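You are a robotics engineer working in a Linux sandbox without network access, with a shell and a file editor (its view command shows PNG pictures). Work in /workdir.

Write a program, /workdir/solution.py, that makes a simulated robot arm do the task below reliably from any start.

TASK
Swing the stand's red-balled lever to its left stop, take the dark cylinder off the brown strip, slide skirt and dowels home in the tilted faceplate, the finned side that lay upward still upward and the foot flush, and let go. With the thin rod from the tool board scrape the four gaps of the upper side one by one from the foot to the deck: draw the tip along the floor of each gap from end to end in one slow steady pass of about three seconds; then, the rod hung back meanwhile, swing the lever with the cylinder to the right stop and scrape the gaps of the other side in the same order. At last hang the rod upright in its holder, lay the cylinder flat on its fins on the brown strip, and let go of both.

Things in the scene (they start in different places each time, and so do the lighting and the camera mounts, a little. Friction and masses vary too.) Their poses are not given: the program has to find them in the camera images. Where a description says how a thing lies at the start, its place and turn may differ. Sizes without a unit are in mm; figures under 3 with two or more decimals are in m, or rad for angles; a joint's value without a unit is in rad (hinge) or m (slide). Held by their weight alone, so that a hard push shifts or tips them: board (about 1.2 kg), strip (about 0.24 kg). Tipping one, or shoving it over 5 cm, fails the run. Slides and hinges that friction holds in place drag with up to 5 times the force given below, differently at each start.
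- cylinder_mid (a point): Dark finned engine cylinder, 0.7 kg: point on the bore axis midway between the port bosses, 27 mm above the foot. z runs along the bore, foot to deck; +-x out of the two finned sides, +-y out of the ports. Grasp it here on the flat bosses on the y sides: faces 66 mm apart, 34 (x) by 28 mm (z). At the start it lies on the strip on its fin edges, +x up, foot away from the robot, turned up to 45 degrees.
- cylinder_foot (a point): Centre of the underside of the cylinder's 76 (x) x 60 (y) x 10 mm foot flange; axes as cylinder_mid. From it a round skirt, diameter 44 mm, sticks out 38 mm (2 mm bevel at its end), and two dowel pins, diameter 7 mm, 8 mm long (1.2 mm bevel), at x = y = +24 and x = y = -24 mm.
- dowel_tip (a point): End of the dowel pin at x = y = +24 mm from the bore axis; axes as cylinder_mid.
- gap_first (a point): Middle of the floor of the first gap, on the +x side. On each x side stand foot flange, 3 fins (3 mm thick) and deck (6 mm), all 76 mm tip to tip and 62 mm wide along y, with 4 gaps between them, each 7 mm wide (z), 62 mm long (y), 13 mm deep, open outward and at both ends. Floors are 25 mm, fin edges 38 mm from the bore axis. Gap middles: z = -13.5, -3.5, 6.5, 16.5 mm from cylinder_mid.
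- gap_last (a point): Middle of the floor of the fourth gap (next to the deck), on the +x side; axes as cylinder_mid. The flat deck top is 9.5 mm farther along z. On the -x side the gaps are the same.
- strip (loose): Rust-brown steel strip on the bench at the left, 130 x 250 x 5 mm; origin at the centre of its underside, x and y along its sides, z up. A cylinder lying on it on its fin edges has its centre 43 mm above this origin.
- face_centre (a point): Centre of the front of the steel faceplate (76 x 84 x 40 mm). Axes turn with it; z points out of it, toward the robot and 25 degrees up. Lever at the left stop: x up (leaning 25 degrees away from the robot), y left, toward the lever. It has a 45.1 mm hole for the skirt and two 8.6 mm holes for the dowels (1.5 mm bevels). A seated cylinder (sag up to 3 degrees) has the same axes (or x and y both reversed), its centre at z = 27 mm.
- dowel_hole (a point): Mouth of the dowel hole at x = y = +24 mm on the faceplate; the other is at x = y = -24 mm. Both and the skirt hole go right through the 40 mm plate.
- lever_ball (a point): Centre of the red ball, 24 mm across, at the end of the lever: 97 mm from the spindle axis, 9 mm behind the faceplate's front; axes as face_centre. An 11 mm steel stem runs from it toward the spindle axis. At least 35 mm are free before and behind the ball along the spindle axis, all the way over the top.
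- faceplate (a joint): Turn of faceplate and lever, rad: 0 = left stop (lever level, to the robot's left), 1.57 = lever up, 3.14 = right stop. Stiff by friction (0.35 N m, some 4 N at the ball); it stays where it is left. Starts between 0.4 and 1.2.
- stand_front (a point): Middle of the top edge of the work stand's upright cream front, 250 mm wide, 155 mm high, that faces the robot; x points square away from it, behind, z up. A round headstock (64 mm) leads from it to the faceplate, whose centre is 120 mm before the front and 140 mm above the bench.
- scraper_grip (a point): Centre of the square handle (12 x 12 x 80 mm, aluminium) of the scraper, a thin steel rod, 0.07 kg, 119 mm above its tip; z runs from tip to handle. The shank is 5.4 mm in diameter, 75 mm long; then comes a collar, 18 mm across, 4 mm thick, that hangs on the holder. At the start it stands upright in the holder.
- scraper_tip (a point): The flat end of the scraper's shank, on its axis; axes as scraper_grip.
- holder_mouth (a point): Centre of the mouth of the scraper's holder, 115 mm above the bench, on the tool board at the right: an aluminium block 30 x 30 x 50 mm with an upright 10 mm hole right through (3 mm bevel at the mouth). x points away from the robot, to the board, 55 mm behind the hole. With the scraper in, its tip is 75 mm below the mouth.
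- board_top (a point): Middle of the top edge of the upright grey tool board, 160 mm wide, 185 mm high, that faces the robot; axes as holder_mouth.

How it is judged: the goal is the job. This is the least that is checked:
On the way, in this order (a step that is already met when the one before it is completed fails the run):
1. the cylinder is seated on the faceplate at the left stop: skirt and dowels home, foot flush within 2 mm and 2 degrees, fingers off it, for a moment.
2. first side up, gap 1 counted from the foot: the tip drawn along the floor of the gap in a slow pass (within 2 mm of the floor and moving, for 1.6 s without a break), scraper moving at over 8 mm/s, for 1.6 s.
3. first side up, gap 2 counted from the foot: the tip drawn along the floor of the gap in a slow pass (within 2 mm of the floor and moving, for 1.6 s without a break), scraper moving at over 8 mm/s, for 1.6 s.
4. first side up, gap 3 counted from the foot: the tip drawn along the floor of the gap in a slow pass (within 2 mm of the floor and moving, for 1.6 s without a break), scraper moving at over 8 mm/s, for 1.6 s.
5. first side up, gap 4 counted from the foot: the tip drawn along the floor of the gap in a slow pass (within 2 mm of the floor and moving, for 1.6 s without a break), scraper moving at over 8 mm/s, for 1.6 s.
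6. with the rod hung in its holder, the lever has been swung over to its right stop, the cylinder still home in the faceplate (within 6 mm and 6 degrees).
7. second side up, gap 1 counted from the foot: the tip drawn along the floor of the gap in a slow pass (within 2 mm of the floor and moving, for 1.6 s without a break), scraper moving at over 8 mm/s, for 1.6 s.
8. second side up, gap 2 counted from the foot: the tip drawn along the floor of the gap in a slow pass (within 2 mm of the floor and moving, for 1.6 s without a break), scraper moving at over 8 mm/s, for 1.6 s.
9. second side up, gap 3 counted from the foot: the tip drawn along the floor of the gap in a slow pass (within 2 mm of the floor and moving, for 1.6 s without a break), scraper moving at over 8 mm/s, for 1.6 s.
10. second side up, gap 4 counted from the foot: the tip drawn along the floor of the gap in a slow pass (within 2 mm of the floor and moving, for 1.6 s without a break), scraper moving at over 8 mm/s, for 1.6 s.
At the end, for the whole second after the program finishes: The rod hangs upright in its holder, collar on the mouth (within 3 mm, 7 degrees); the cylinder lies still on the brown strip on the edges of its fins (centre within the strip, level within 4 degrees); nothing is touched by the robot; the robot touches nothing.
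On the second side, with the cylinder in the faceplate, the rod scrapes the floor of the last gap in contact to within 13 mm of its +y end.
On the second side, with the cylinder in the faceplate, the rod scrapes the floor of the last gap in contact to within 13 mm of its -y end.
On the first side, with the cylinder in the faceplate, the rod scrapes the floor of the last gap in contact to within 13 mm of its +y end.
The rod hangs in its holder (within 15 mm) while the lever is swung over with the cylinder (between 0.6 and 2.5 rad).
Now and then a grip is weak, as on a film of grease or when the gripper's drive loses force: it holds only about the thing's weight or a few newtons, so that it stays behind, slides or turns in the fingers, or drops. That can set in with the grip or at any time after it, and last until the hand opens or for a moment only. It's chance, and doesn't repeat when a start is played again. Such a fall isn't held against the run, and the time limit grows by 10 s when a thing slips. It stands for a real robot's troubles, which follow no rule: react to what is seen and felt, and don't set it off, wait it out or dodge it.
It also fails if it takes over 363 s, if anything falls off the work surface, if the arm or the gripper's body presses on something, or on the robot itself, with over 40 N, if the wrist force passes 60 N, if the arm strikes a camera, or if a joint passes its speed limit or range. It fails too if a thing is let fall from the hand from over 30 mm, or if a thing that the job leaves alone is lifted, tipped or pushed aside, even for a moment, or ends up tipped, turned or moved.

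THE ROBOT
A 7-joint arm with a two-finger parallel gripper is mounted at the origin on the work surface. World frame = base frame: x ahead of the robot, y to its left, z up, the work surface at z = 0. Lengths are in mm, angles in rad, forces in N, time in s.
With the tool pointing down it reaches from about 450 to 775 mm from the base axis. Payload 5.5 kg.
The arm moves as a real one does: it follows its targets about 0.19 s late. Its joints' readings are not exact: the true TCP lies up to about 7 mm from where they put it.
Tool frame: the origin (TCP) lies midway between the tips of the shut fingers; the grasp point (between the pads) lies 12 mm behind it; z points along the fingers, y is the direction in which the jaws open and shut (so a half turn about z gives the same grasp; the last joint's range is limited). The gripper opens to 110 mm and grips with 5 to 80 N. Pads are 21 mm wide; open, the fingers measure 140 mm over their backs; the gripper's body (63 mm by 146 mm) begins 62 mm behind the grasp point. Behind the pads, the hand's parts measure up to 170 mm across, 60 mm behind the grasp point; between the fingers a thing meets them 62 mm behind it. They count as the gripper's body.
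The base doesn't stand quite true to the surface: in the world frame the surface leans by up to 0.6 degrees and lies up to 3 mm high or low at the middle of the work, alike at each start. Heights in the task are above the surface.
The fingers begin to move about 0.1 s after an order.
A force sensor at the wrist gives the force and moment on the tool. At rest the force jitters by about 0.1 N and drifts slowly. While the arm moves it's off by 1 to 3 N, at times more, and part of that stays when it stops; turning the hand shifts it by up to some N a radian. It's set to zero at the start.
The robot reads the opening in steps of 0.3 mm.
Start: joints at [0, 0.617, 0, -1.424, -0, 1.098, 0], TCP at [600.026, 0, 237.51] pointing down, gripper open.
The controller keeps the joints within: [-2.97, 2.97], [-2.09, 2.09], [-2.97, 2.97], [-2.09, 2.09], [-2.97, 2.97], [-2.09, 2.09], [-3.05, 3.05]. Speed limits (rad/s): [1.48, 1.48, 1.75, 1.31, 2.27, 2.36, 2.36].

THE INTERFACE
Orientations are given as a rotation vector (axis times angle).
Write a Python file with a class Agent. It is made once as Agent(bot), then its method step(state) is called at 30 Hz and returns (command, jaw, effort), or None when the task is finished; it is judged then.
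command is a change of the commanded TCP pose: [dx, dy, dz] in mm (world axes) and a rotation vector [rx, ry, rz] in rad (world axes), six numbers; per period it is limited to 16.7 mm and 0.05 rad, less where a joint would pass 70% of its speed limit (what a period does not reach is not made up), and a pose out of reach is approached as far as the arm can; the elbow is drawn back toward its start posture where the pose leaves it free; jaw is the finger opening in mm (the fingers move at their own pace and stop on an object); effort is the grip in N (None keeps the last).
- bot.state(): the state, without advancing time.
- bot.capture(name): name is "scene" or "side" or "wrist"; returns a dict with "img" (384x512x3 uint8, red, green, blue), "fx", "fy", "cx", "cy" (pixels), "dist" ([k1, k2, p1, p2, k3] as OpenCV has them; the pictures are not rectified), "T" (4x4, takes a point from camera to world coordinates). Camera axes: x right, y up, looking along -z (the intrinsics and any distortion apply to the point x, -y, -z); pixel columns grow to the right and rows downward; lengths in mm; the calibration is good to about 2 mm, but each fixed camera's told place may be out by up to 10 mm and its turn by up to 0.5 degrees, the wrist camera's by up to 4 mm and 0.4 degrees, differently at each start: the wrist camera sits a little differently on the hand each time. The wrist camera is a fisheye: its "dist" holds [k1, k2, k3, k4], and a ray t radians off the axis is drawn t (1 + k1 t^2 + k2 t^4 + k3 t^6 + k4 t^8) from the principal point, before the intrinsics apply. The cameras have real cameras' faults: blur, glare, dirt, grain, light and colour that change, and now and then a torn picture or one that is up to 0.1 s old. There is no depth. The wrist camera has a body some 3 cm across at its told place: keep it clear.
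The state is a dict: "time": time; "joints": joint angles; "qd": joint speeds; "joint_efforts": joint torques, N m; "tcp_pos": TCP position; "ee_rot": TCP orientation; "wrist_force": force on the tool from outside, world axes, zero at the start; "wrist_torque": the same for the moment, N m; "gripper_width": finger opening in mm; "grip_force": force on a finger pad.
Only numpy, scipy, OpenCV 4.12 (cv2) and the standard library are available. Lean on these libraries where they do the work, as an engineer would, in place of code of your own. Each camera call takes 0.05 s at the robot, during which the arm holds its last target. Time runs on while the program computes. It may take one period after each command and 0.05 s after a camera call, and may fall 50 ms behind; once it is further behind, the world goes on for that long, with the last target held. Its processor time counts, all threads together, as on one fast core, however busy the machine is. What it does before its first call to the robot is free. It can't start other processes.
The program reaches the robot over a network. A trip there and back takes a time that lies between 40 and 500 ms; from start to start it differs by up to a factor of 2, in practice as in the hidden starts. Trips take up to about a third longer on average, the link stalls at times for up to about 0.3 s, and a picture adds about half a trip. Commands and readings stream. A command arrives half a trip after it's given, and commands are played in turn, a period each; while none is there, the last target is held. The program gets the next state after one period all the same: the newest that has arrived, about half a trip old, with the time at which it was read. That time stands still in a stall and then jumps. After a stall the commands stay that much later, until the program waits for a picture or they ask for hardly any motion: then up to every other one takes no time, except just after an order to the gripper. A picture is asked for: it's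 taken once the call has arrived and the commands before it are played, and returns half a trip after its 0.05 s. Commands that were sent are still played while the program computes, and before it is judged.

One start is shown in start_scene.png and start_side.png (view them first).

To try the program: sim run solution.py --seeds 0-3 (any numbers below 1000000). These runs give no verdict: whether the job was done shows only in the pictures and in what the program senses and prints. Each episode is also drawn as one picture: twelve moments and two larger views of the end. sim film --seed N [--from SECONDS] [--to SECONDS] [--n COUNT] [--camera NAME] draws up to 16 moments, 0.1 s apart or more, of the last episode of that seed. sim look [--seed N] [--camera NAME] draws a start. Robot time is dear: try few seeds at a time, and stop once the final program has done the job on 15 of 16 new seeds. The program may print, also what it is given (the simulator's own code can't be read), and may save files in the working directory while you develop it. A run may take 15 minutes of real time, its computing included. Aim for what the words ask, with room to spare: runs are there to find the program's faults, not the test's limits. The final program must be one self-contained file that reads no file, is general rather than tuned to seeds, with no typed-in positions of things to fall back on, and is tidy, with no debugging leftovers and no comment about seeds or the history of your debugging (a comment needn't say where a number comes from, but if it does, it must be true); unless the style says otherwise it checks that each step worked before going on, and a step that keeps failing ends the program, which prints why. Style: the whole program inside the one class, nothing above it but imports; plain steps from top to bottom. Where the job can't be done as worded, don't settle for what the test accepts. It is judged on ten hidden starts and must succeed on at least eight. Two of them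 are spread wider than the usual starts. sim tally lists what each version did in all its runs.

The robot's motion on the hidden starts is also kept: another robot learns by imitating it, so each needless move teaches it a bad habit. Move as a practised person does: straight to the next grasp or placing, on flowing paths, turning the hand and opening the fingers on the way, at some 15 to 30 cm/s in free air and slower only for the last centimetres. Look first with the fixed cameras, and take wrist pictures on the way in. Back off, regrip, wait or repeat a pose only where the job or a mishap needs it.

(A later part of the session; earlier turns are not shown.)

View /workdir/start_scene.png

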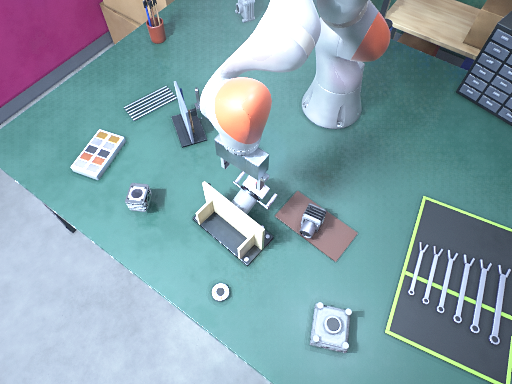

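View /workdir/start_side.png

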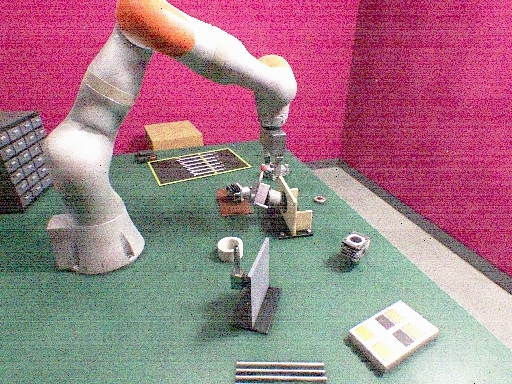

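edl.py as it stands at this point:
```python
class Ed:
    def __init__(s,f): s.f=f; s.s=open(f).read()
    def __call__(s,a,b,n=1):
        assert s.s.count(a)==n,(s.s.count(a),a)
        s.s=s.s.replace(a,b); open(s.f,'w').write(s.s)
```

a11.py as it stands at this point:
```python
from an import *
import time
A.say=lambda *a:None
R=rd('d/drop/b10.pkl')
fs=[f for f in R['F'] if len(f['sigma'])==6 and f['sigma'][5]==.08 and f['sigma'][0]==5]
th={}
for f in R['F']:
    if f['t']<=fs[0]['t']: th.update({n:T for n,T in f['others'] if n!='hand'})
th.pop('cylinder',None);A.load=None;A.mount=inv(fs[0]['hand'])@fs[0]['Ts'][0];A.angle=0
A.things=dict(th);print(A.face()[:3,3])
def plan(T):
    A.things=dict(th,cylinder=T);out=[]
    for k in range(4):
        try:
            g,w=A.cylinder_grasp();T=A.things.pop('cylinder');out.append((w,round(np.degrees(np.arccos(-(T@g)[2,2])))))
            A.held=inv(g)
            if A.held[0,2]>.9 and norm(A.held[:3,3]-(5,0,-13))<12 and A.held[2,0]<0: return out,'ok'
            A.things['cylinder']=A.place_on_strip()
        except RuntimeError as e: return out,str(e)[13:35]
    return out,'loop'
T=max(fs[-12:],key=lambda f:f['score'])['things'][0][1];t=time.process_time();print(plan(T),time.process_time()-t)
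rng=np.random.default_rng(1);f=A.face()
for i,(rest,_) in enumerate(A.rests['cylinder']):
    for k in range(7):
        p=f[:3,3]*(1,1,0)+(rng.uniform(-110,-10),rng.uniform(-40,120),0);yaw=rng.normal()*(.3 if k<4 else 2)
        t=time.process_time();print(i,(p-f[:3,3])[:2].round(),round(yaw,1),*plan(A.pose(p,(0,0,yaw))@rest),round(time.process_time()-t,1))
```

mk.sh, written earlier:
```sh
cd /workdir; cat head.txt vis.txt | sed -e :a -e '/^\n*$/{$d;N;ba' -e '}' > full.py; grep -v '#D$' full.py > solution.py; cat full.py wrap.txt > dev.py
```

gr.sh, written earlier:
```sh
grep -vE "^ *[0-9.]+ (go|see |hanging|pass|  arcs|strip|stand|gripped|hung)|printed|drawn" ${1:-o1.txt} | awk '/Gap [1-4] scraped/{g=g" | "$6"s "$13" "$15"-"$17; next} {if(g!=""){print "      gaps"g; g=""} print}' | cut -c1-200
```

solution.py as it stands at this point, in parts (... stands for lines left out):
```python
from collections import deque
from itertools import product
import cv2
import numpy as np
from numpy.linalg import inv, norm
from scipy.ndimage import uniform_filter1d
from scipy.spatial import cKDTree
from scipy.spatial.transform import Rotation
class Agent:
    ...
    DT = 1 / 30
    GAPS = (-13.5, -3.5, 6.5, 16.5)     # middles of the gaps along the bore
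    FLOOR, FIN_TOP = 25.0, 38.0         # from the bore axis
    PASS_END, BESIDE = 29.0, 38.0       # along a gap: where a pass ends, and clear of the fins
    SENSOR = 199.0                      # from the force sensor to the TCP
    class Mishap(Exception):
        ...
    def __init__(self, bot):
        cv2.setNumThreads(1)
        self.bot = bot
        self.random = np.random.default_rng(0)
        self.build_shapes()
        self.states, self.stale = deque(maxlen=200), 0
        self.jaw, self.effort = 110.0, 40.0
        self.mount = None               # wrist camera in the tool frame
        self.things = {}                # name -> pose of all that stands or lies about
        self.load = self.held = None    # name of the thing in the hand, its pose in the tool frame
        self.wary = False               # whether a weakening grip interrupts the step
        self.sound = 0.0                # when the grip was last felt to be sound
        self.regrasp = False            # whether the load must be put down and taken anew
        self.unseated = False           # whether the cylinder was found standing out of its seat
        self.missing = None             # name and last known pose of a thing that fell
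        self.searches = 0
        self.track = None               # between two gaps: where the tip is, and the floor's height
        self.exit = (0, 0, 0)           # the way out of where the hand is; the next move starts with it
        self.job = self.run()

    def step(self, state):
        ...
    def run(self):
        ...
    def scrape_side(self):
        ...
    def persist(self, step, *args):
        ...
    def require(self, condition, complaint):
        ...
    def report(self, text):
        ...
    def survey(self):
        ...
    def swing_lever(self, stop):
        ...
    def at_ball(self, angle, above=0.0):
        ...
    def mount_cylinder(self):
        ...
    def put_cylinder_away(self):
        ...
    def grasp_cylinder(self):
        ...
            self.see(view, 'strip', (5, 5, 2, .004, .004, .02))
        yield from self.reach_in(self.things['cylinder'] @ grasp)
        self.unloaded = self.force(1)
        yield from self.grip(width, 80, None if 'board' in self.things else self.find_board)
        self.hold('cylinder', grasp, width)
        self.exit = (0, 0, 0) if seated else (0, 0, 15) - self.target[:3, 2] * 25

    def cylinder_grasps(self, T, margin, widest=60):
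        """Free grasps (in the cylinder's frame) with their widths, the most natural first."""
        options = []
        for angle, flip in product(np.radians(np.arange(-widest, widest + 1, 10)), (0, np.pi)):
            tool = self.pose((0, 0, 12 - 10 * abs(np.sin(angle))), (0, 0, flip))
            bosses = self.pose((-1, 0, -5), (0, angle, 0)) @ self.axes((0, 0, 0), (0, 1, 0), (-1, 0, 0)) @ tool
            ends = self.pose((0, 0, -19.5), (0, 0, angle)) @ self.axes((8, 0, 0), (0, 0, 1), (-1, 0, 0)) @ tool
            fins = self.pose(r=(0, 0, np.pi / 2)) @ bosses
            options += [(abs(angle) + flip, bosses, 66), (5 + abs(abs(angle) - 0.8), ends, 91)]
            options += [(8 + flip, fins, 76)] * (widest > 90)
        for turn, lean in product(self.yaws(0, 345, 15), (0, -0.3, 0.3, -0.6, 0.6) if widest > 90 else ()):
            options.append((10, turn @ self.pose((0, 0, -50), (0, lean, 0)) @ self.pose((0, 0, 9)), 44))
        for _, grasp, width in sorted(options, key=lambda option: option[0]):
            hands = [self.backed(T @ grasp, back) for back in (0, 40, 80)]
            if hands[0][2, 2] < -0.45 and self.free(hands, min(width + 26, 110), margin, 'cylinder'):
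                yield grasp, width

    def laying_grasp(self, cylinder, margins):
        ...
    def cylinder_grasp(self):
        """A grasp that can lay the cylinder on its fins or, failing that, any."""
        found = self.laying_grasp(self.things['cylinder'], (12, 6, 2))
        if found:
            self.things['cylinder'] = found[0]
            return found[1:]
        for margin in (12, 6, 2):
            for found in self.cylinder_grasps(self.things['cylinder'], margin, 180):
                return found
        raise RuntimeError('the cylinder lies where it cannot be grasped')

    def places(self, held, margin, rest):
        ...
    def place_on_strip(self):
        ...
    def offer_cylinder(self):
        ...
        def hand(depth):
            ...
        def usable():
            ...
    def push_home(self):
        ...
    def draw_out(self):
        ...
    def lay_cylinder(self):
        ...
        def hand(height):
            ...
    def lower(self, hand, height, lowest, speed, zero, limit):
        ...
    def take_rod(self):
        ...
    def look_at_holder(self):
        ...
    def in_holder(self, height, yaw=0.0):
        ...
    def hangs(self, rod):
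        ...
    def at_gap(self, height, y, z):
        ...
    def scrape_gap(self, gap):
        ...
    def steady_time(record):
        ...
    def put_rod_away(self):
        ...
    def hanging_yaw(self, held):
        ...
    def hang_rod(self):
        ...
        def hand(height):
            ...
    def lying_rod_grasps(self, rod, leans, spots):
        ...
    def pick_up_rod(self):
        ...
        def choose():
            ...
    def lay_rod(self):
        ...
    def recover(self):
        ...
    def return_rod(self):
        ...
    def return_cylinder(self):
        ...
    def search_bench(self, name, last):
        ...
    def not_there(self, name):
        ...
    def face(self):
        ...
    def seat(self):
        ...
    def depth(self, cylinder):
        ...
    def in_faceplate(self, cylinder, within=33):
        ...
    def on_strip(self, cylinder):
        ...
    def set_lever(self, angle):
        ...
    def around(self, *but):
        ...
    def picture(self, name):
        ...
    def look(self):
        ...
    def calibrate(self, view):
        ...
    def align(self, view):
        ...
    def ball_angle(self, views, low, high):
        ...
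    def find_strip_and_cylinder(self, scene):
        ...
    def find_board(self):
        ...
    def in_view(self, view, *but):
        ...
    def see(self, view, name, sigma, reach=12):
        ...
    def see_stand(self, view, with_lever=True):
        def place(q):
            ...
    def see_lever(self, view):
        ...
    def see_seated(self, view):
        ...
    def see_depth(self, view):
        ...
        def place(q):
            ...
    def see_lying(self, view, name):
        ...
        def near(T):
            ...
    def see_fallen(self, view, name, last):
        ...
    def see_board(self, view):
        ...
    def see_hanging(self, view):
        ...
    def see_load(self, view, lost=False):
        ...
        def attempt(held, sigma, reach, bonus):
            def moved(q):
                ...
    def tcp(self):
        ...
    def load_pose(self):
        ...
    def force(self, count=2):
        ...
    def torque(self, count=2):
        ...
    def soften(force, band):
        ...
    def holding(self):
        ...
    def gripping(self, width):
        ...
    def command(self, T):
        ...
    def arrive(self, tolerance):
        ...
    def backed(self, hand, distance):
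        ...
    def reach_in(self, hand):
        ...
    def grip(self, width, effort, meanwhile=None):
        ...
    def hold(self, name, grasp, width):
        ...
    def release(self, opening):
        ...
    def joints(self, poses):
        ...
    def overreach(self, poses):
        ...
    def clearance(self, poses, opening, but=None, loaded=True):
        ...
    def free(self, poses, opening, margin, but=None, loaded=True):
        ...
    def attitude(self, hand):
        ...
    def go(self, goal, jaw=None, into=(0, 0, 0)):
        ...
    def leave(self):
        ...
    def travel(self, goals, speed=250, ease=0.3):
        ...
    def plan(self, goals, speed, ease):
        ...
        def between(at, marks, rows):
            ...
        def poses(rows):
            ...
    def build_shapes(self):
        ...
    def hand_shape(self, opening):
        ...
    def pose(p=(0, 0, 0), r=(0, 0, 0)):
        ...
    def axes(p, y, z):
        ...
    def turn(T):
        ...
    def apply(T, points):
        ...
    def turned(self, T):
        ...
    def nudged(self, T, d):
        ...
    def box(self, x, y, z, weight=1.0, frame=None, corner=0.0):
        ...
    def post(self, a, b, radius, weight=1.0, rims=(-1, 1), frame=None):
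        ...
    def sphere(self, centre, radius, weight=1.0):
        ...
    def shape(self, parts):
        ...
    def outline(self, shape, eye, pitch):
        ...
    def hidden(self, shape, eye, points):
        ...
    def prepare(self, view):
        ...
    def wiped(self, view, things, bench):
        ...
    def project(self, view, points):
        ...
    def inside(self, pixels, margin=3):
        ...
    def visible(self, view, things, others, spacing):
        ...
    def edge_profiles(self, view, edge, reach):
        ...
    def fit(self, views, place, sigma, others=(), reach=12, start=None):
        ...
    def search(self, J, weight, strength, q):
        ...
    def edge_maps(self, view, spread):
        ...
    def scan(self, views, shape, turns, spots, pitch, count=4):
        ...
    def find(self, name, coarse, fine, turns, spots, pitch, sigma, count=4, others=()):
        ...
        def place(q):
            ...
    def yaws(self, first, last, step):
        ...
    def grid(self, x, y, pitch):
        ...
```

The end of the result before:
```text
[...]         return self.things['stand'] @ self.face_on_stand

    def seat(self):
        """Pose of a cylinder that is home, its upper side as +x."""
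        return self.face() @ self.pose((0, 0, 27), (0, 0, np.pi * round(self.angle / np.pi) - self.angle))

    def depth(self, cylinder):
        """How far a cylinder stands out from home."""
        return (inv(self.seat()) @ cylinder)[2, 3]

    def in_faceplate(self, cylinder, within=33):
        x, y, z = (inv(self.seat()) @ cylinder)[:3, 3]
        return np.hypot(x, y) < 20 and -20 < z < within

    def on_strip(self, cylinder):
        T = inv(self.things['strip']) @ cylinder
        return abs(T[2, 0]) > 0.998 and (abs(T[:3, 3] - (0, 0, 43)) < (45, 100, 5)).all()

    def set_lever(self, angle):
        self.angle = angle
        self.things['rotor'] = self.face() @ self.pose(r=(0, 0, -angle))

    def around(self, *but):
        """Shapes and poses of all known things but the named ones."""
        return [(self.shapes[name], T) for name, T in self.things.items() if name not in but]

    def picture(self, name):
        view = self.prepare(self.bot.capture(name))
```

```bash
cd /workdir && cat > ed17.py <<'EOF'
from edl import Ed
rep=Ed('head.txt')
s=rep.s;a=s.index("    def cylinder_grasps(self");b=s.index("        for _, grasp, width in sorted(options")
rep(s[a:b],'''    def cylinder_grasps(self, T, margin, any_way=False):
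        """Free grasps (in the cylinder's frame) with their widths, the most natural first."""
        options = []
        for angle, flip in product(np.radians(range(-170, 181, 10) if any_way else range(-60, 61, 10)), (0, np.pi)):
            tool = self.pose((0, 0, 12 - 10 * abs(np.sin(angle))), (0, 0, flip))
            bosses = self.pose((-1, 0, -5), (0, angle, 0)) @ self.axes((0, 0, 0), (0, 1, 0), (-1, 0, 0)) @ tool
            ends = self.pose((0, 0, -19.5), (0, 0, angle)) @ self.axes((8, 0, 0), (0, 0, 1), (-1, 0, 0)) @ tool
            options += [(abs(angle) + flip, bosses, 66), (5 + abs(abs(angle) - 0.8), ends, 91)]
            if any_way:
                fins = self.pose(r=(0, 0, np.pi / 2)) @ bosses
                options.append((8 + flip, fins, 76))
        if any_way:
            for lean, turn in product((0, -0.3, 0.3, -0.6, 0.6), self.yaws(0, 345, 15)):
                skirt = turn @ self.pose((0, 0, -50), (0, lean, 0)) @ self.pose((0, 0, 9))
                options.append((10, skirt, 44))
''')
rep("self.things['cylinder'], margin, 180)","self.things['cylinder'], margin, any_way=True)")
rep("        self.searches = 0\n","        self.searches = 0               # searches so far; they look from two sides in turn\n")
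EOF
python3 ed17.py; sh mk.sh; python3 -m pyflakes solution.py; python3 a11.py | awk 'NR==2 || !/ ok /' | cut -c1-90; md5sum solution.py; sim run solution.py --seeds 100-107 > f1.txt 2>&1; sh gr.sh f1.txt
```

```text
[565.95  73.13 141.11]
([(44, 1), (66, 60), (66, 0)], 'ok') 0.14963643000000004
0 [-15.  10.] 0.1 [] lies where it cannot b 0.1
e72e16cbcf11bc876eb9f6add3041294  solution.py
seed 100: ran (115.07 s, 1.23 s of it while the program computed)
  peaks (forces smoothed over 0.04 s; joint_speed as a share of its limit): {'wrist_N': 25.23, 'joint_speed': 0.58}
      8.4 s  Lever at the left stop
     21.4 s  Cylinder seated, pushed with 14 N
      gaps | 3.2s 24.7 2.1-4.2 | 3.2s 24.3 2.1-4.6 | 3.2s 24.1 2.3-5.0 | 3.2s 23.5 2.0-4.7
     56.9 s  Rod hung in its holder
     67.7 s  Lever at the right stop
      gaps | 3.2s 24.6 2.4-6.1 | 3.2s 24.1 2.2-4.2 | 3.2s 23.7 2.2-5.1 | 3.2s 23.2 2.3-4.9
    103.1 s  Rod hung in its holder
    113.7 s  Cylinder on the strip
    113.7 s  Done
seed 101: ran (115.44 s, 1.34 s of it while the program computed)
  peaks (forces smoothed over 0.04 s; joint_speed as a share of its limit): {'wrist_N': 26.4, 'joint_speed': 0.58}
      7.8 s  Lever at the left stop
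     20.7 s  Cylinder seated, pushed with 14 N
      gaps | 3.1s 24.5 1.8-7.8 | 3.2s 24.0 2.1-4.2 | 3.2s 23.7 2.1-4.6 | 3.2s 23.1 2.0-4.4
     56.5 s  Rod hung in its holder
     67.2 s  Lever at the right stop
      gaps | 3.2s 23.4 2.6-5.6 | 3.1s 23.0 1.8-5.0 | 3.2s 22.5 1.7-4.4 | 3.2s 22.1 2.2-5.0
    102.9 s  Rod hung in its holder
    114.0 s  Cylinder on the strip
    114.0 s  Done
seed 102: ran (113.42 s, 1.46 s of it while the program computed)
  peaks (forces smoothed over 0.04 s; joint_speed as a share of its limit): {'wrist_N': 29.64, 'joint_speed': 0.58}
      8.7 s  Lever at the left stop
     21.7 s  Cylinder seated, pushed with 14 N
      gaps | 3.2s 24.1 2.0-5.7 | 2.5s 23.8 2.0-4.9 | 3.2s 23.3 2.3-5.2 | 3.2s 23.0 2.2-5.1
     57.0 s  Rod hung in its holder
     66.9 s  Lever at the right stop
      gaps | 3.2s 24.5 1.8-5.2 | 3.2s 24.3 1.9-5.3 | 3.2s 23.8 2.1-5.1 | 3.2s 23.5 2.0-5.1
    100.6 s  Rod hung in its holder
    112.0 s  Cylinder on the strip
    112.0 s  Done
seed 103: ran (118.92 s, 1.23 s of it while the program computed)
  peaks (forces smoothed over 0.04 s; joint_speed as a share of its limit): {'wrist_N': 33.56, 'joint_speed': 0.55}
      8.1 s  Lever at the left stop
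     21.3 s  Cylinder seated, pushed with 15 N
      gaps | 3.2s 25.7 2.4-6.6 | 3.2s 25.3 2.0-5.9 | 2.3s 25.0 1.8-4.5 | 3.2s 24.5 2.4-5.4
     57.6 s  Rod hung in its holder
     69.5 s  Lever at the right stop
      gaps | 2.5s 24.5 2.3-5.5 | 3.2s 24.1 1.9-5.7 | 3.2s 23.6 1.9-4.4 | 3.2s 23.2 2.1-5.2
    105.8 s  Rod hung in its holder
    117.5 s  Cylinder on the strip
    117.5 s  Done
seed 104: ran (117.34 s, 1.27 s of it while the program computed)
  peaks (forces smoothed over 0.04 s; joint_speed as a share of its limit): {'wrist_N': 26.69, 'joint_speed': 0.54}
      8.4 s  Lever at the left stop
     21.2 s  Cylinder seated, pushed with 14 N
      gaps | 3.2s 24.4 1.9-5.0 | 3.2s 24.2 2.5-6.6 | 3.1s 24.0 2.3-7.0 | 3.2s 23.8 2.2-5.7
     57.7 s  Rod hung in its holder
     69.1 s  Lever at the right stop
      gaps | 3.2s 24.0 2.3-6.3 | 3.2s 23.5 1.8-6.1 | 3.2s 23.2 2.2-5.7 | 3.2s 22.8 2.2-5.7
    104.5 s  Rod hung in its holder
    115.9 s  Cylinder on the strip
    115.9 s  Done
seed 105: ran (114.72 s, 1.27 s of it while the program computed)
  peaks (forces smoothed over 0.04 s; joint_speed as a share of its limit): {'wrist_N': 26.02, 'joint_speed': 0.58}
      7.6 s  Lever at the left stop
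     20.5 s  Cylinder seated, pushed with 15 N
      gaps | 3.2s 26.1 2.6-6.4 | 3.2s 25.7 2.0-4.5 | 2.0s 25.3 1.9-4.4 | 3.2s 24.7 2.2-4.4
     56.1 s  Rod hung in its holder
     67.1 s  Lever at the right stop
      gaps | 3.2s 25.6 2.3-5.7 | 3.2s 25.2 2.1-4.9 | 3.2s 24.8 2.0-4.3 | 3.2s 24.2 2.1-4.5
    102.0 s  Rod hung in its holder
    113.3 s  Cylinder on the strip
    113.3 s  Done
seed 106: ran (124.67 s, 1.43 s of it while the program computed)
  peaks (forces smoothed over 0.04 s; joint_speed as a share of its limit): {'wrist_N': 39.34, 'joint_speed': 0.46}
      9.1 s  Lever at the left stop
     23.1 s  Cylinder seated, pushed with 13 N
     28.9 s  Mishap in scrape_gap: the grip on the rod is weak
     34.7 s  Rod hung in its holder
      gaps | 3.2s 24.5 2.1-5.3 | 3.2s 24.1 1.4-5.4 | 3.2s 23.9 1.9-4.5 | 3.3s 23.2 2.0-4.8
     67.6 s  Rod hung in its holder
     78.0 s  Lever at the right stop
      gaps | 1.9s 23.9 2.4-5.8 | 2.3s 23.5 1.2-5.6 | 3.3s 23.3 2.2-5.0 | 3.2s 22.7 2.0-3.8
    112.0 s  Rod hung in its holder
    123.3 s  Cylinder on the strip
    123.3 s  Done
seed 107: ran (114.75 s, 1.4 s of it while the program computed)
  peaks (forces smoothed over 0.04 s; joint_speed as a share of its limit): {'wrist_N': 27.16, 'joint_speed': 0.48}
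      8.2 s  Lever at the left stop
     20.6 s  Cylinder seated, pushed with 13 N
      gaps | 3.2s 25.7 2.2-5.1 | 3.2s 25.1 1.7-5.1 | 3.2s 24.9 2.2-5.0 | 3.2s 24.2 1.9-5.4
     55.3 s  Rod hung in its holder
     67.4 s  Lever at the right stop
      gaps | 3.2s 23.6 2.5-6.5 | 3.2s 22.9 1.8-4.7 | 3.2s 22.7 2.2-4.5 | 3.2s 22.2 2.1-5.1
    102.0 s  Rod hung in its holder
    113.3 s  Cylinder on the strip
    113.3 s  Done
8 run
```

```bash
cd /workdir && grep drawn f1.txt; sim run solution.py --seeds 108-115 > f2.txt 2>&1; sh gr.sh f2.txt; grep drawn f2.txt
```

```text
seed 100 drawn, picture: /workdir/pics/film_80_100.png
seed 101 drawn, picture: /workdir/pics/film_80_101.png
seed 102 drawn, picture: /workdir/pics/film_80_102.png
seed 103 drawn, picture: /workdir/pics/film_80_103.png
seed 104 drawn, picture: /workdir/pics/film_80_104.png
seed 105 drawn, picture: /workdir/pics/film_80_105.png
seed 106 drawn, picture: /workdir/pics/film_80_106.png
seed 107 drawn, picture: /workdir/pics/film_80_107.png
seed 108: ran (115.97 s, 1.68 s of it while the program computed)
  peaks (forces smoothed over 0.04 s; joint_speed as a share of its limit): {'wrist_N': 32.33, 'joint_speed': 0.58}
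      7.8 s  Lever at the left stop
     21.2 s  Cylinder seated, pushed with 14 N
      gaps | 3.2s 24.4 2.1-5.6 | 3.1s 23.9 1.9-4.9 | 3.2s 23.6 2.0-4.9 | 3.2s 22.9 2.2-5.5
     56.9 s  Rod hung in its holder
     67.6 s  Lever at the right stop
      gaps | 2.3s 23.9 2.5-7.3 | 3.2s 23.4 2.2-5.2 | 3.2s 23.0 2.2-5.0 | 3.2s 22.4 2.1-5.1
    103.2 s  Rod hung in its holder
    114.5 s  Cylinder on the strip
    114.5 s  Done
seed 109: ran (118.67 s, 1.45 s of it while the program computed)
  peaks (forces smoothed over 0.04 s; joint_speed as a share of its limit): {'wrist_N': 23.4, 'joint_speed': 0.58}
      8.4 s  Lever at the left stop
     21.2 s  Cylinder seated, pushed with 14 N
      gaps | 3.2s 24.1 1.7-4.8 | 3.2s 23.6 1.9-4.3 | 3.1s 23.3 2.1-7.3 | 3.2s 22.8 2.0-5.0
     58.2 s  Rod hung in its holder
     69.6 s  Lever at the right stop
      gaps | 3.2s 24.5 2.1-5.6 | 3.2s 24.1 1.9-5.5 | 3.2s 23.8 2.0-5.1 | 3.2s 23.3 2.2-5.0
    105.8 s  Rod hung in its holder
    117.2 s  Cylinder on the strip
    117.2 s  Done
seed 110: ran (115.41 s, 1.72 s of it while the program computed)
  peaks (forces smoothed over 0.04 s; joint_speed as a share of its limit): {'wrist_N': 27.79, 'joint_speed': 0.48}
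      8.2 s  Lever at the left stop
     21.4 s  Cylinder seated, pushed with 14 N
      gaps | 3.2s 24.3 2.2-6.5 | 3.2s 23.9 2.3-5.4 | 3.2s 23.5 2.1-5.5 | 3.2s 23.1 2.0-4.9
     56.9 s  Rod hung in its holder
     67.8 s  Lever at the right stop
      gaps | 3.2s 24.1 2.2-7.4 | 3.2s 23.6 2.1-5.0 | 3.2s 23.3 1.9-5.0 | 3.2s 22.8 2.4-6.0
    102.7 s  Rod hung in its holder
    114.0 s  Cylinder on the strip
    114.0 s  Done
seed 111: ran (118.4 s, 1.6 s of it while the program computed)
  peaks (forces smoothed over 0.04 s; joint_speed as a share of its limit): {'wrist_N': 30.8, 'joint_speed': 0.58}
      8.6 s  Lever at the left stop
     21.9 s  Cylinder seated, pushed with 15 N
      gaps | 3.2s 23.0 1.9-5.7 | 3.2s 22.5 2.2-5.7 | 3.2s 22.2 1.9-4.8 | 3.2s 21.6 2.3-5.3
     58.2 s  Rod hung in its holder
     69.2 s  Lever at the right stop
      gaps | 3.2s 21.7 2.5-5.7 | 3.2s 21.1 1.5-5.2 | 3.2s 21.0 2.2-5.2 | 3.2s 20.2 1.7-5.2
    105.4 s  Rod hung in its holder
    117.0 s  Cylinder on the strip
    117.0 s  Done
seed 112: ran (124.9 s, 1.44 s of it while the program computed)
  peaks (forces smoothed over 0.04 s; joint_speed as a share of its limit): {'wrist_N': 29.76, 'joint_speed': 0.56}
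      8.8 s  Lever at the left stop
     22.6 s  Cylinder seated, pushed with 14 N
      gaps | 3.2s 24.4 2.5-6.3 | 3.2s 24.0 1.9-5.1 | 3.2s 23.6 2.0-4.8 | 3.2s 23.0 2.0-4.2
     57.9 s  Rod hung in its holder
     68.3 s  Lever at the right stop
      gaps | 3.2s 23.6 2.2-5.7
     87.4 s  Mishap in scrape_gap: the pass was broken
      gaps | 3.2s 23.4 2.1-4.9 | 3.2s 22.9 1.9-4.4 | 3.2s 22.6 1.9-4.5
    112.0 s  Rod hung in its holder
    123.5 s  Cylinder on the strip
    123.5 s  Done
seed 113: ran (115.61 s, 1.45 s of it while the program computed)
  peaks (forces smoothed over 0.04 s; joint_speed as a share of its limit): {'wrist_N': 24.31, 'joint_speed': 0.53}
      7.6 s  Lever at the left stop
     20.3 s  Cylinder seated, pushed with 14 N
      gaps | 3.2s 23.7 2.5-7.1 | 3.2s 23.2 1.9-5.0 | 3.3s 23.0 1.9-5.3 | 3.2s 22.5 2.3-5.2
     55.2 s  Rod hung in its holder
     65.1 s  Lever at the right stop
      gaps | 2.1s 24.0 2.4-5.5 | 3.2s 23.3 1.7-5.2 | 3.3s 23.2 1.9-5.1 | 3.3s 22.7 2.0-4.7
     98.7 s  Rod hung in its holder
    103.1 s  Mishap in put_cylinder_away: the grip on the cylinder is weak
    114.2 s  Cylinder on the strip
    114.2 s  Done
seed 114: ran (121.05 s, 1.55 s of it while the program computed)
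  peaks (forces smoothed over 0.04 s; joint_speed as a share of its limit): {'wrist_N': 27.29, 'joint_speed': 0.57}
      9.3 s  Lever at the left stop
     22.0 s  Cylinder seated, pushed with 13 N
      gaps | 3.2s 24.0 2.5-6.0 | 3.2s 23.5 1.8-5.2 | 3.2s 23.4 2.1-5.0 | 3.2s 22.9 2.3-5.2
     57.7 s  Rod hung in its holder
     68.8 s  Lever at the right stop
     72.9 s  Mishap in scrape_gap: the grip on the rod is weak
      gaps | 2.7s 25.6 2.4-5.8 | 3.2s 25.2 2.1-4.9 | 3.2s 24.8 2.0-4.5 | 3.2s 24.2 2.4-5.1
    107.6 s  Rod hung in its holder
    119.6 s  Cylinder on the strip
    119.6 s  Done
seed 115: ran (114.37 s, 1.49 s of it while the program computed)
  peaks (forces smoothed over 0.04 s; joint_speed as a share of its limit): {'wrist_N': 27.6, 'joint_speed': 0.49}
      7.6 s  Lever at the left stop
     21.7 s  Cylinder seated, pushed with 14 N
      gaps | 3.2s 24.3 2.2-6.4 | 3.2s 23.9 1.6-6.2 | 3.2s 23.5 2.3-5.0 | 3.2s 23.0 1.7-5.5
     56.5 s  Rod hung in its holder
     66.7 s  Lever at the right stop
      gaps | 3.2s 24.4 2.4-6.0 | 3.2s 24.0 1.7-6.5 | 3.2s 23.7 2.2-4.8 | 3.2s 22.9 1.6-4.7
    100.9 s  Rod hung in its holder
    113.0 s  Cylinder on the strip
    113.0 s  Done
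8 run
seed 108 drawn, picture: /workdir/pics/film_88_108.png
seed 109 drawn, picture: /workdir/pics/film_88_109.png
seed 110 drawn, picture: /workdir/pics/film_88_110.png
seed 111 drawn, picture: /workdir/pics/film_88_111.png
seed 112 drawn, picture: /workdir/pics/film_88_112.png
seed 113 drawn, picture: /workdir/pics/film_88_113.png
seed 114 drawn, picture: /workdir/pics/film_88_114.png
seed 115 drawn, picture: /workdir/pics/film_88_115.png
```

View /workdir/pics/film_80_106.png

```bash
cd /workdir && sim tally | tail -16; md5sum solution.py; python3 -c "
import cv2;print(cv2.imread('pics/film_80_106.png').shape)"; grep -nE "seed|debug|#D|open\(|say\(" solution.py; wc -l solution.py
```

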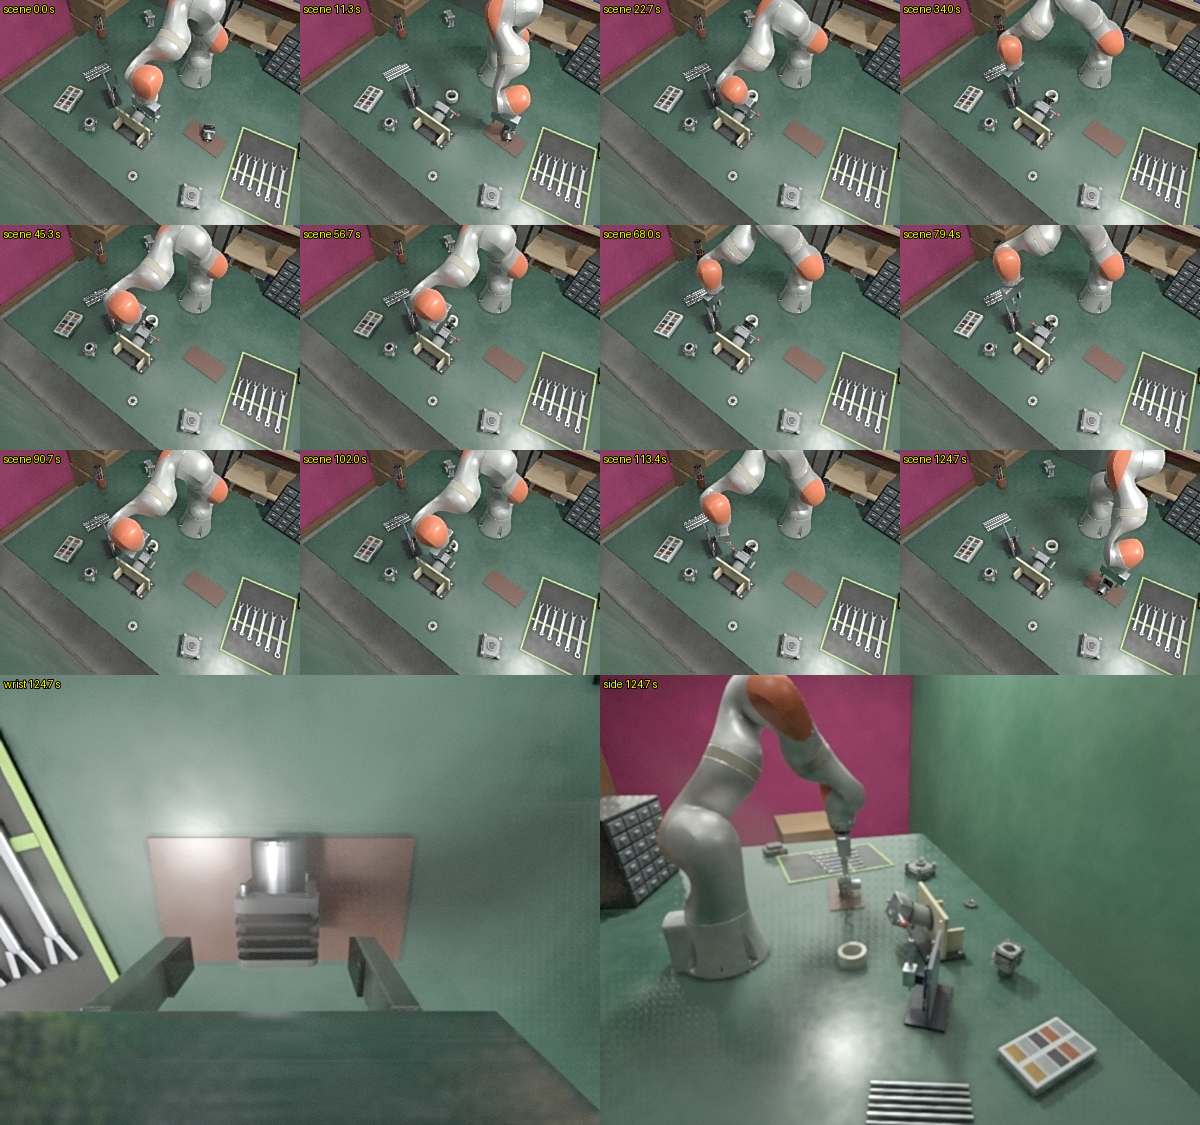

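```text
versions 1-4: 29 runs
version 5, dev.py: 3 runs, on seeds 0-2; peak wrist force 65 N, highest fall 0 mm, largest shift of a thing to be left alone 0 mm
version 6, dev.py: 4 runs, on seeds 0-3; peak wrist force 48 N, highest fall 0 mm, largest shift of a thing to be left alone 0 mm
version 7, dev.py: 4 runs, on seeds 1-4; peak wrist force 32 N, highest fall 0 mm, largest shift of a thing to be left alone 0 mm
version 8, dev.py: 4 runs, on seeds 3,5-7; peak wrist force 32 N, highest fall 0 mm, largest shift of a thing to be left alone 0 mm
version 9, dev.py: 4 runs, on seeds 8-11; peak wrist force 35 N, highest fall 0 mm, largest shift of a thing to be left alone 0 mm
version 10, devh.py: 4 runs, on seeds 8-11; peak wrist force 68 N, highest fall 282 mm, largest shift of a thing to be left alone 0 mm
version 11, devh.py: 4 runs, on seeds 8-11; peak wrist force 66 N, highest fall 130 mm, largest shift of a thing to be left alone 0 mm
version 12, devh.py: 4 runs, on seeds 8-11; peak wrist force 29 N, highest fall 61 mm, largest shift of a thing to be left alone 0 mm
version 13, devh.py: 4 runs, on seeds 8-11; peak wrist force 46 N, highest fall 62 mm, largest shift of a thing to be left alone 0 mm
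version 14, devh.py: 4 runs, on seeds 9-10,12-13; peak wrist force 63 N, highest fall 70 mm, largest shift of a thing to be left alone 0 mm
version 15, devh.py: 4 runs, on seeds 10,14-16; peak wrist force 25 N, highest fall 71 mm, largest shift of a thing to be left alone 0 mm
version 16, solution.py as it stands: 16 runs, on seeds 100-115; peak wrist force 39 N, highest fall 1 mm, largest shift of a thing to be left alone 0 mm
e72e16cbcf11bc876eb9f6add3041294  solution.py
(1125, 1200, 3)
1445 solution.py
```

```bash
cd /workdir && python3 - <<'EOF'
import cv2,glob,numpy as np
ims=[]
for s in range(100,116):
    im=cv2.imread(sorted(glob.glob(f'pics/film_*_{s}.png'))[-1])
    side=cv2.resize(im[860:1060,830:1010],None,fx=2,fy=2,interpolation=cv2.INTER_CUBIC)
    w=cv2.resize(im[790:1010,190:370],(130,159));col=np.zeros((400,130,3),np.uint8);col[:159]=w
    t=np.hstack([side,col]);t=cv2.convertScaleAbs(t,alpha=1.3);cv2.putText(t,str(s),(370,380),0,1,(0,255,255),2);ims.append(t)
cv2.imwrite('m.png',np.vstack([np.hstack(ims[i:i+4]) for i in range(0,16,4)]))
EOF
sim film --seed 111 --from 74 --to 100 --n 12 --camera wrist
```

View /workdir/m.png

```text
picture: /workdir/pics/part_7_111.png
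```

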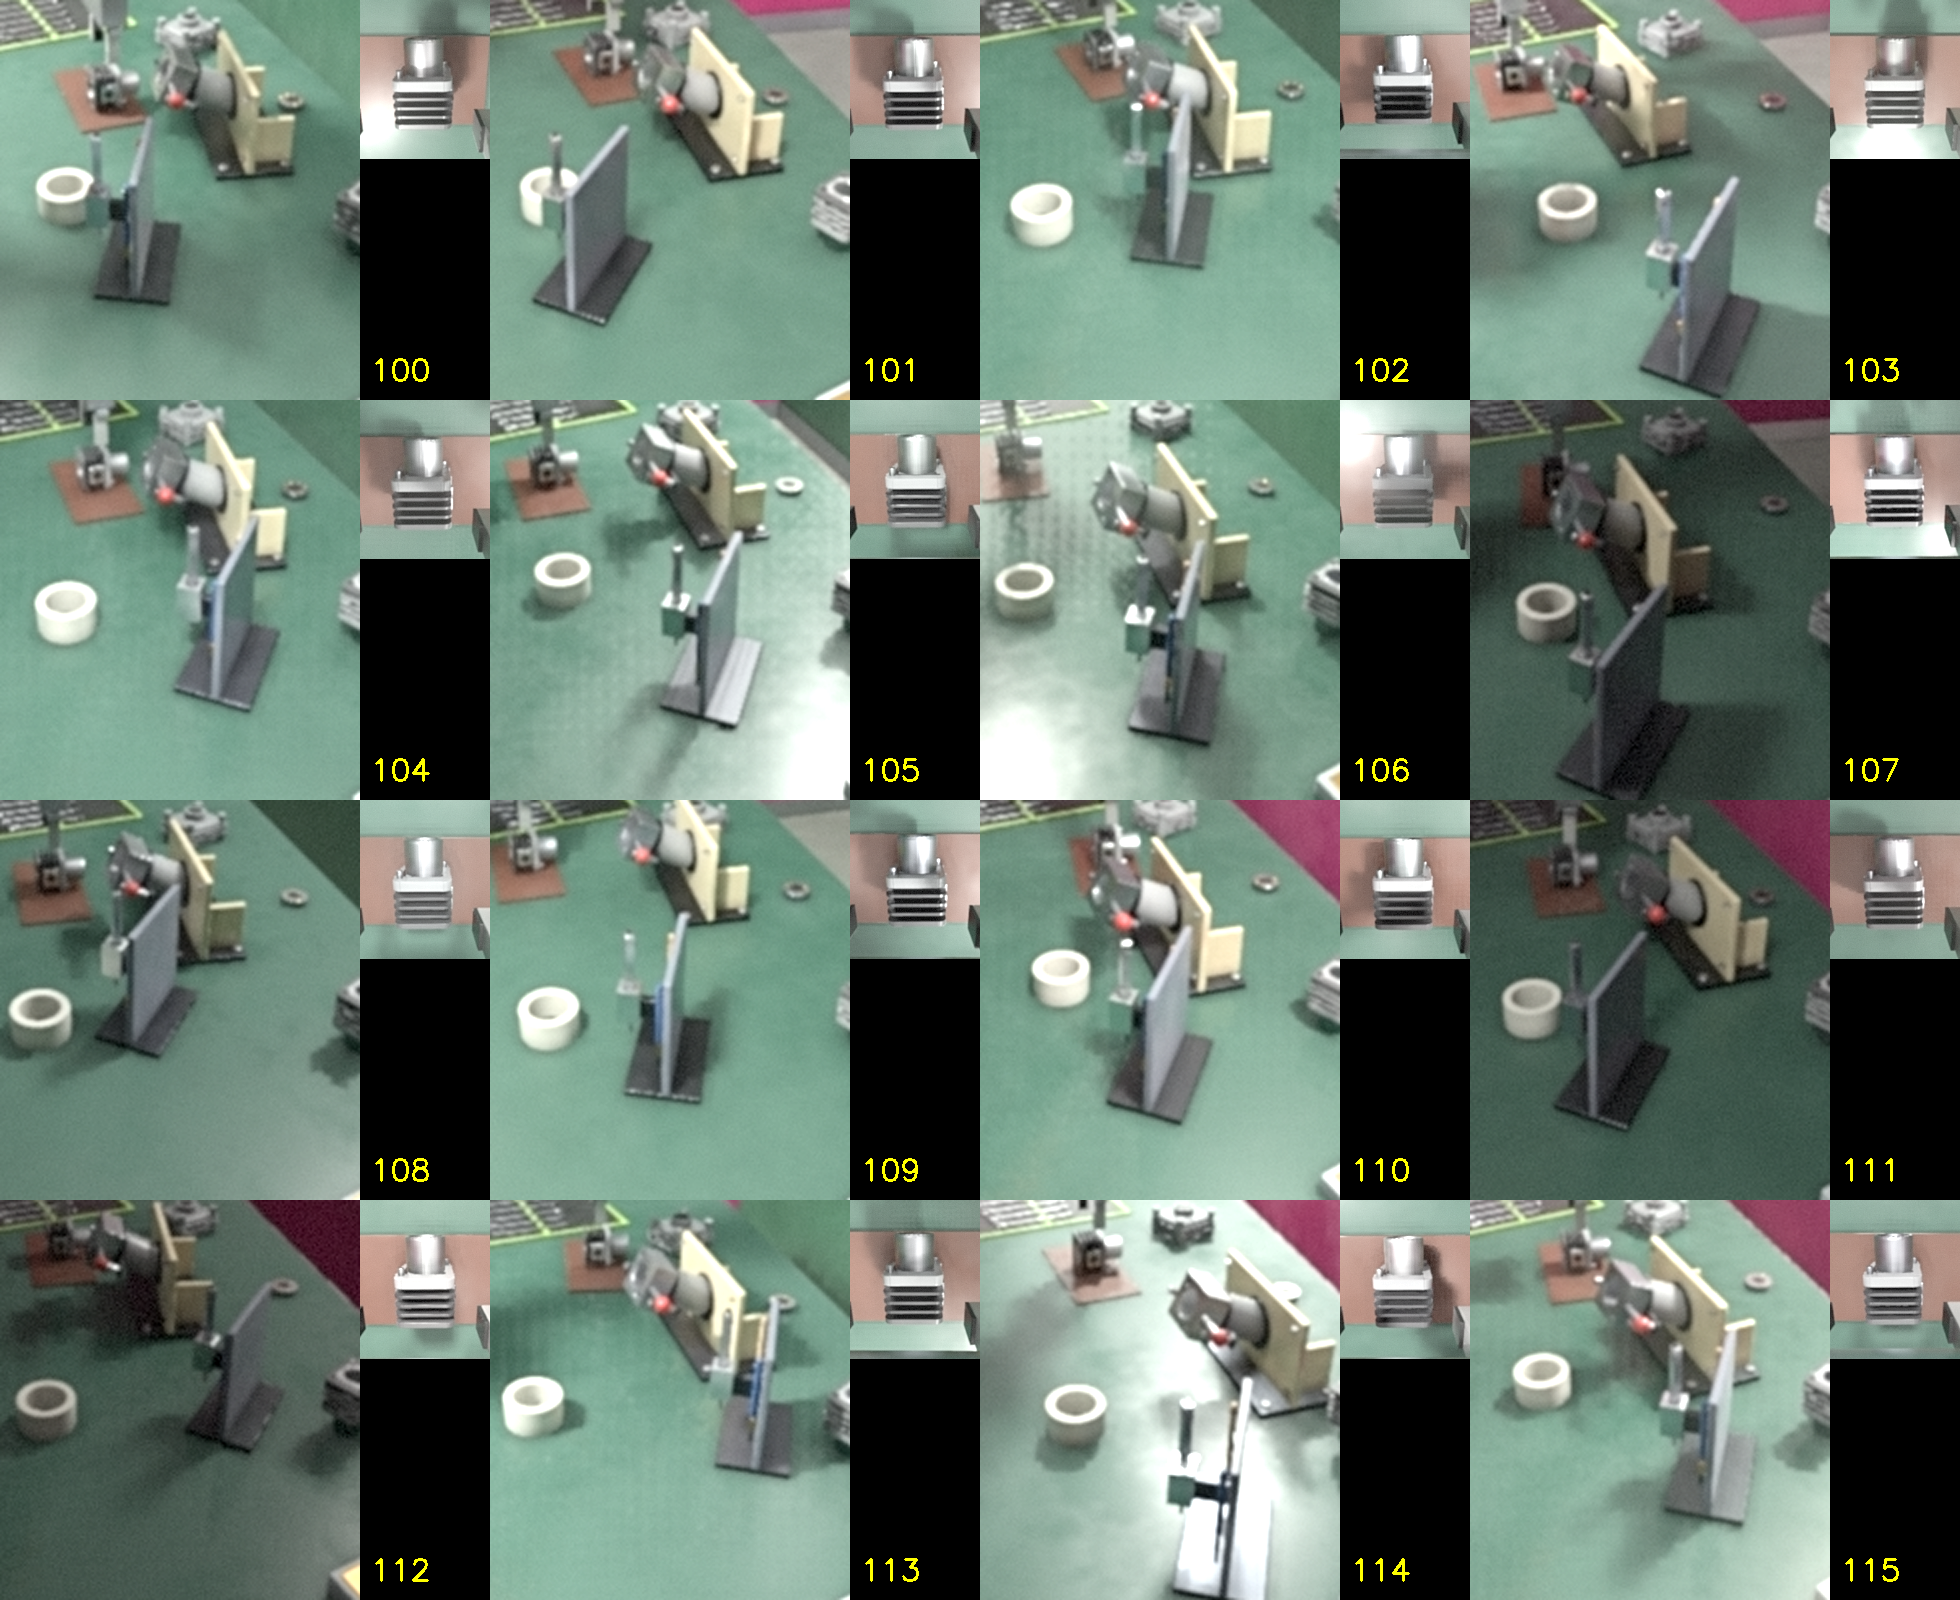

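View /workdir/pics/part_7_111.png

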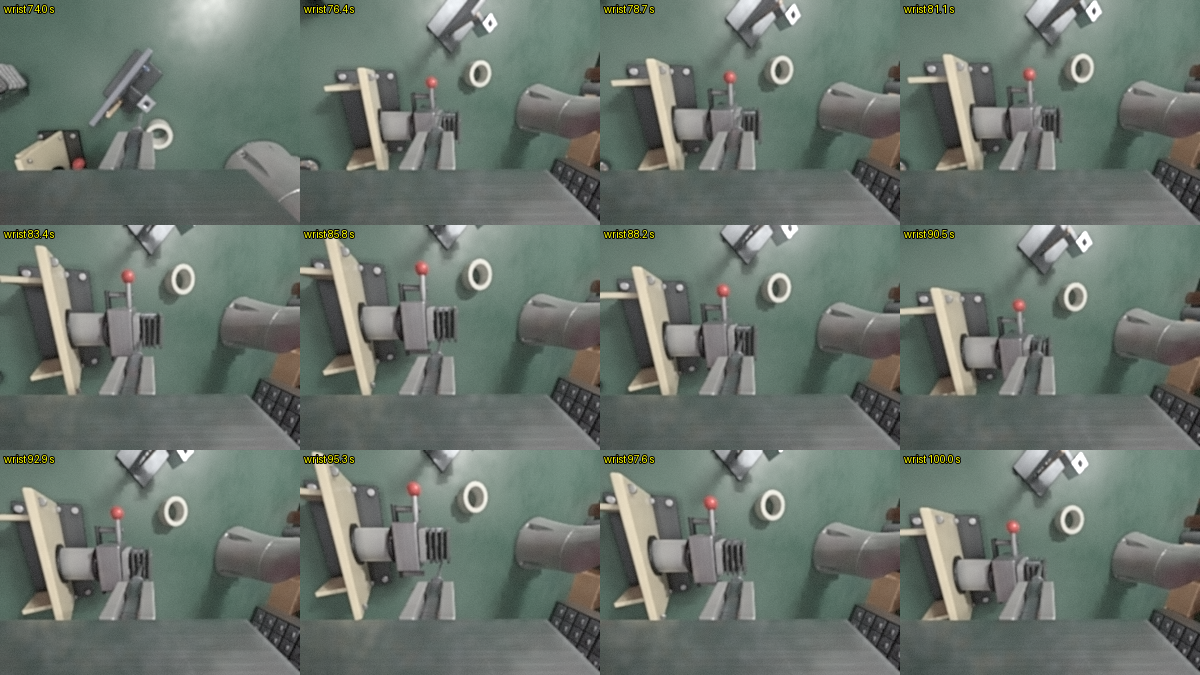

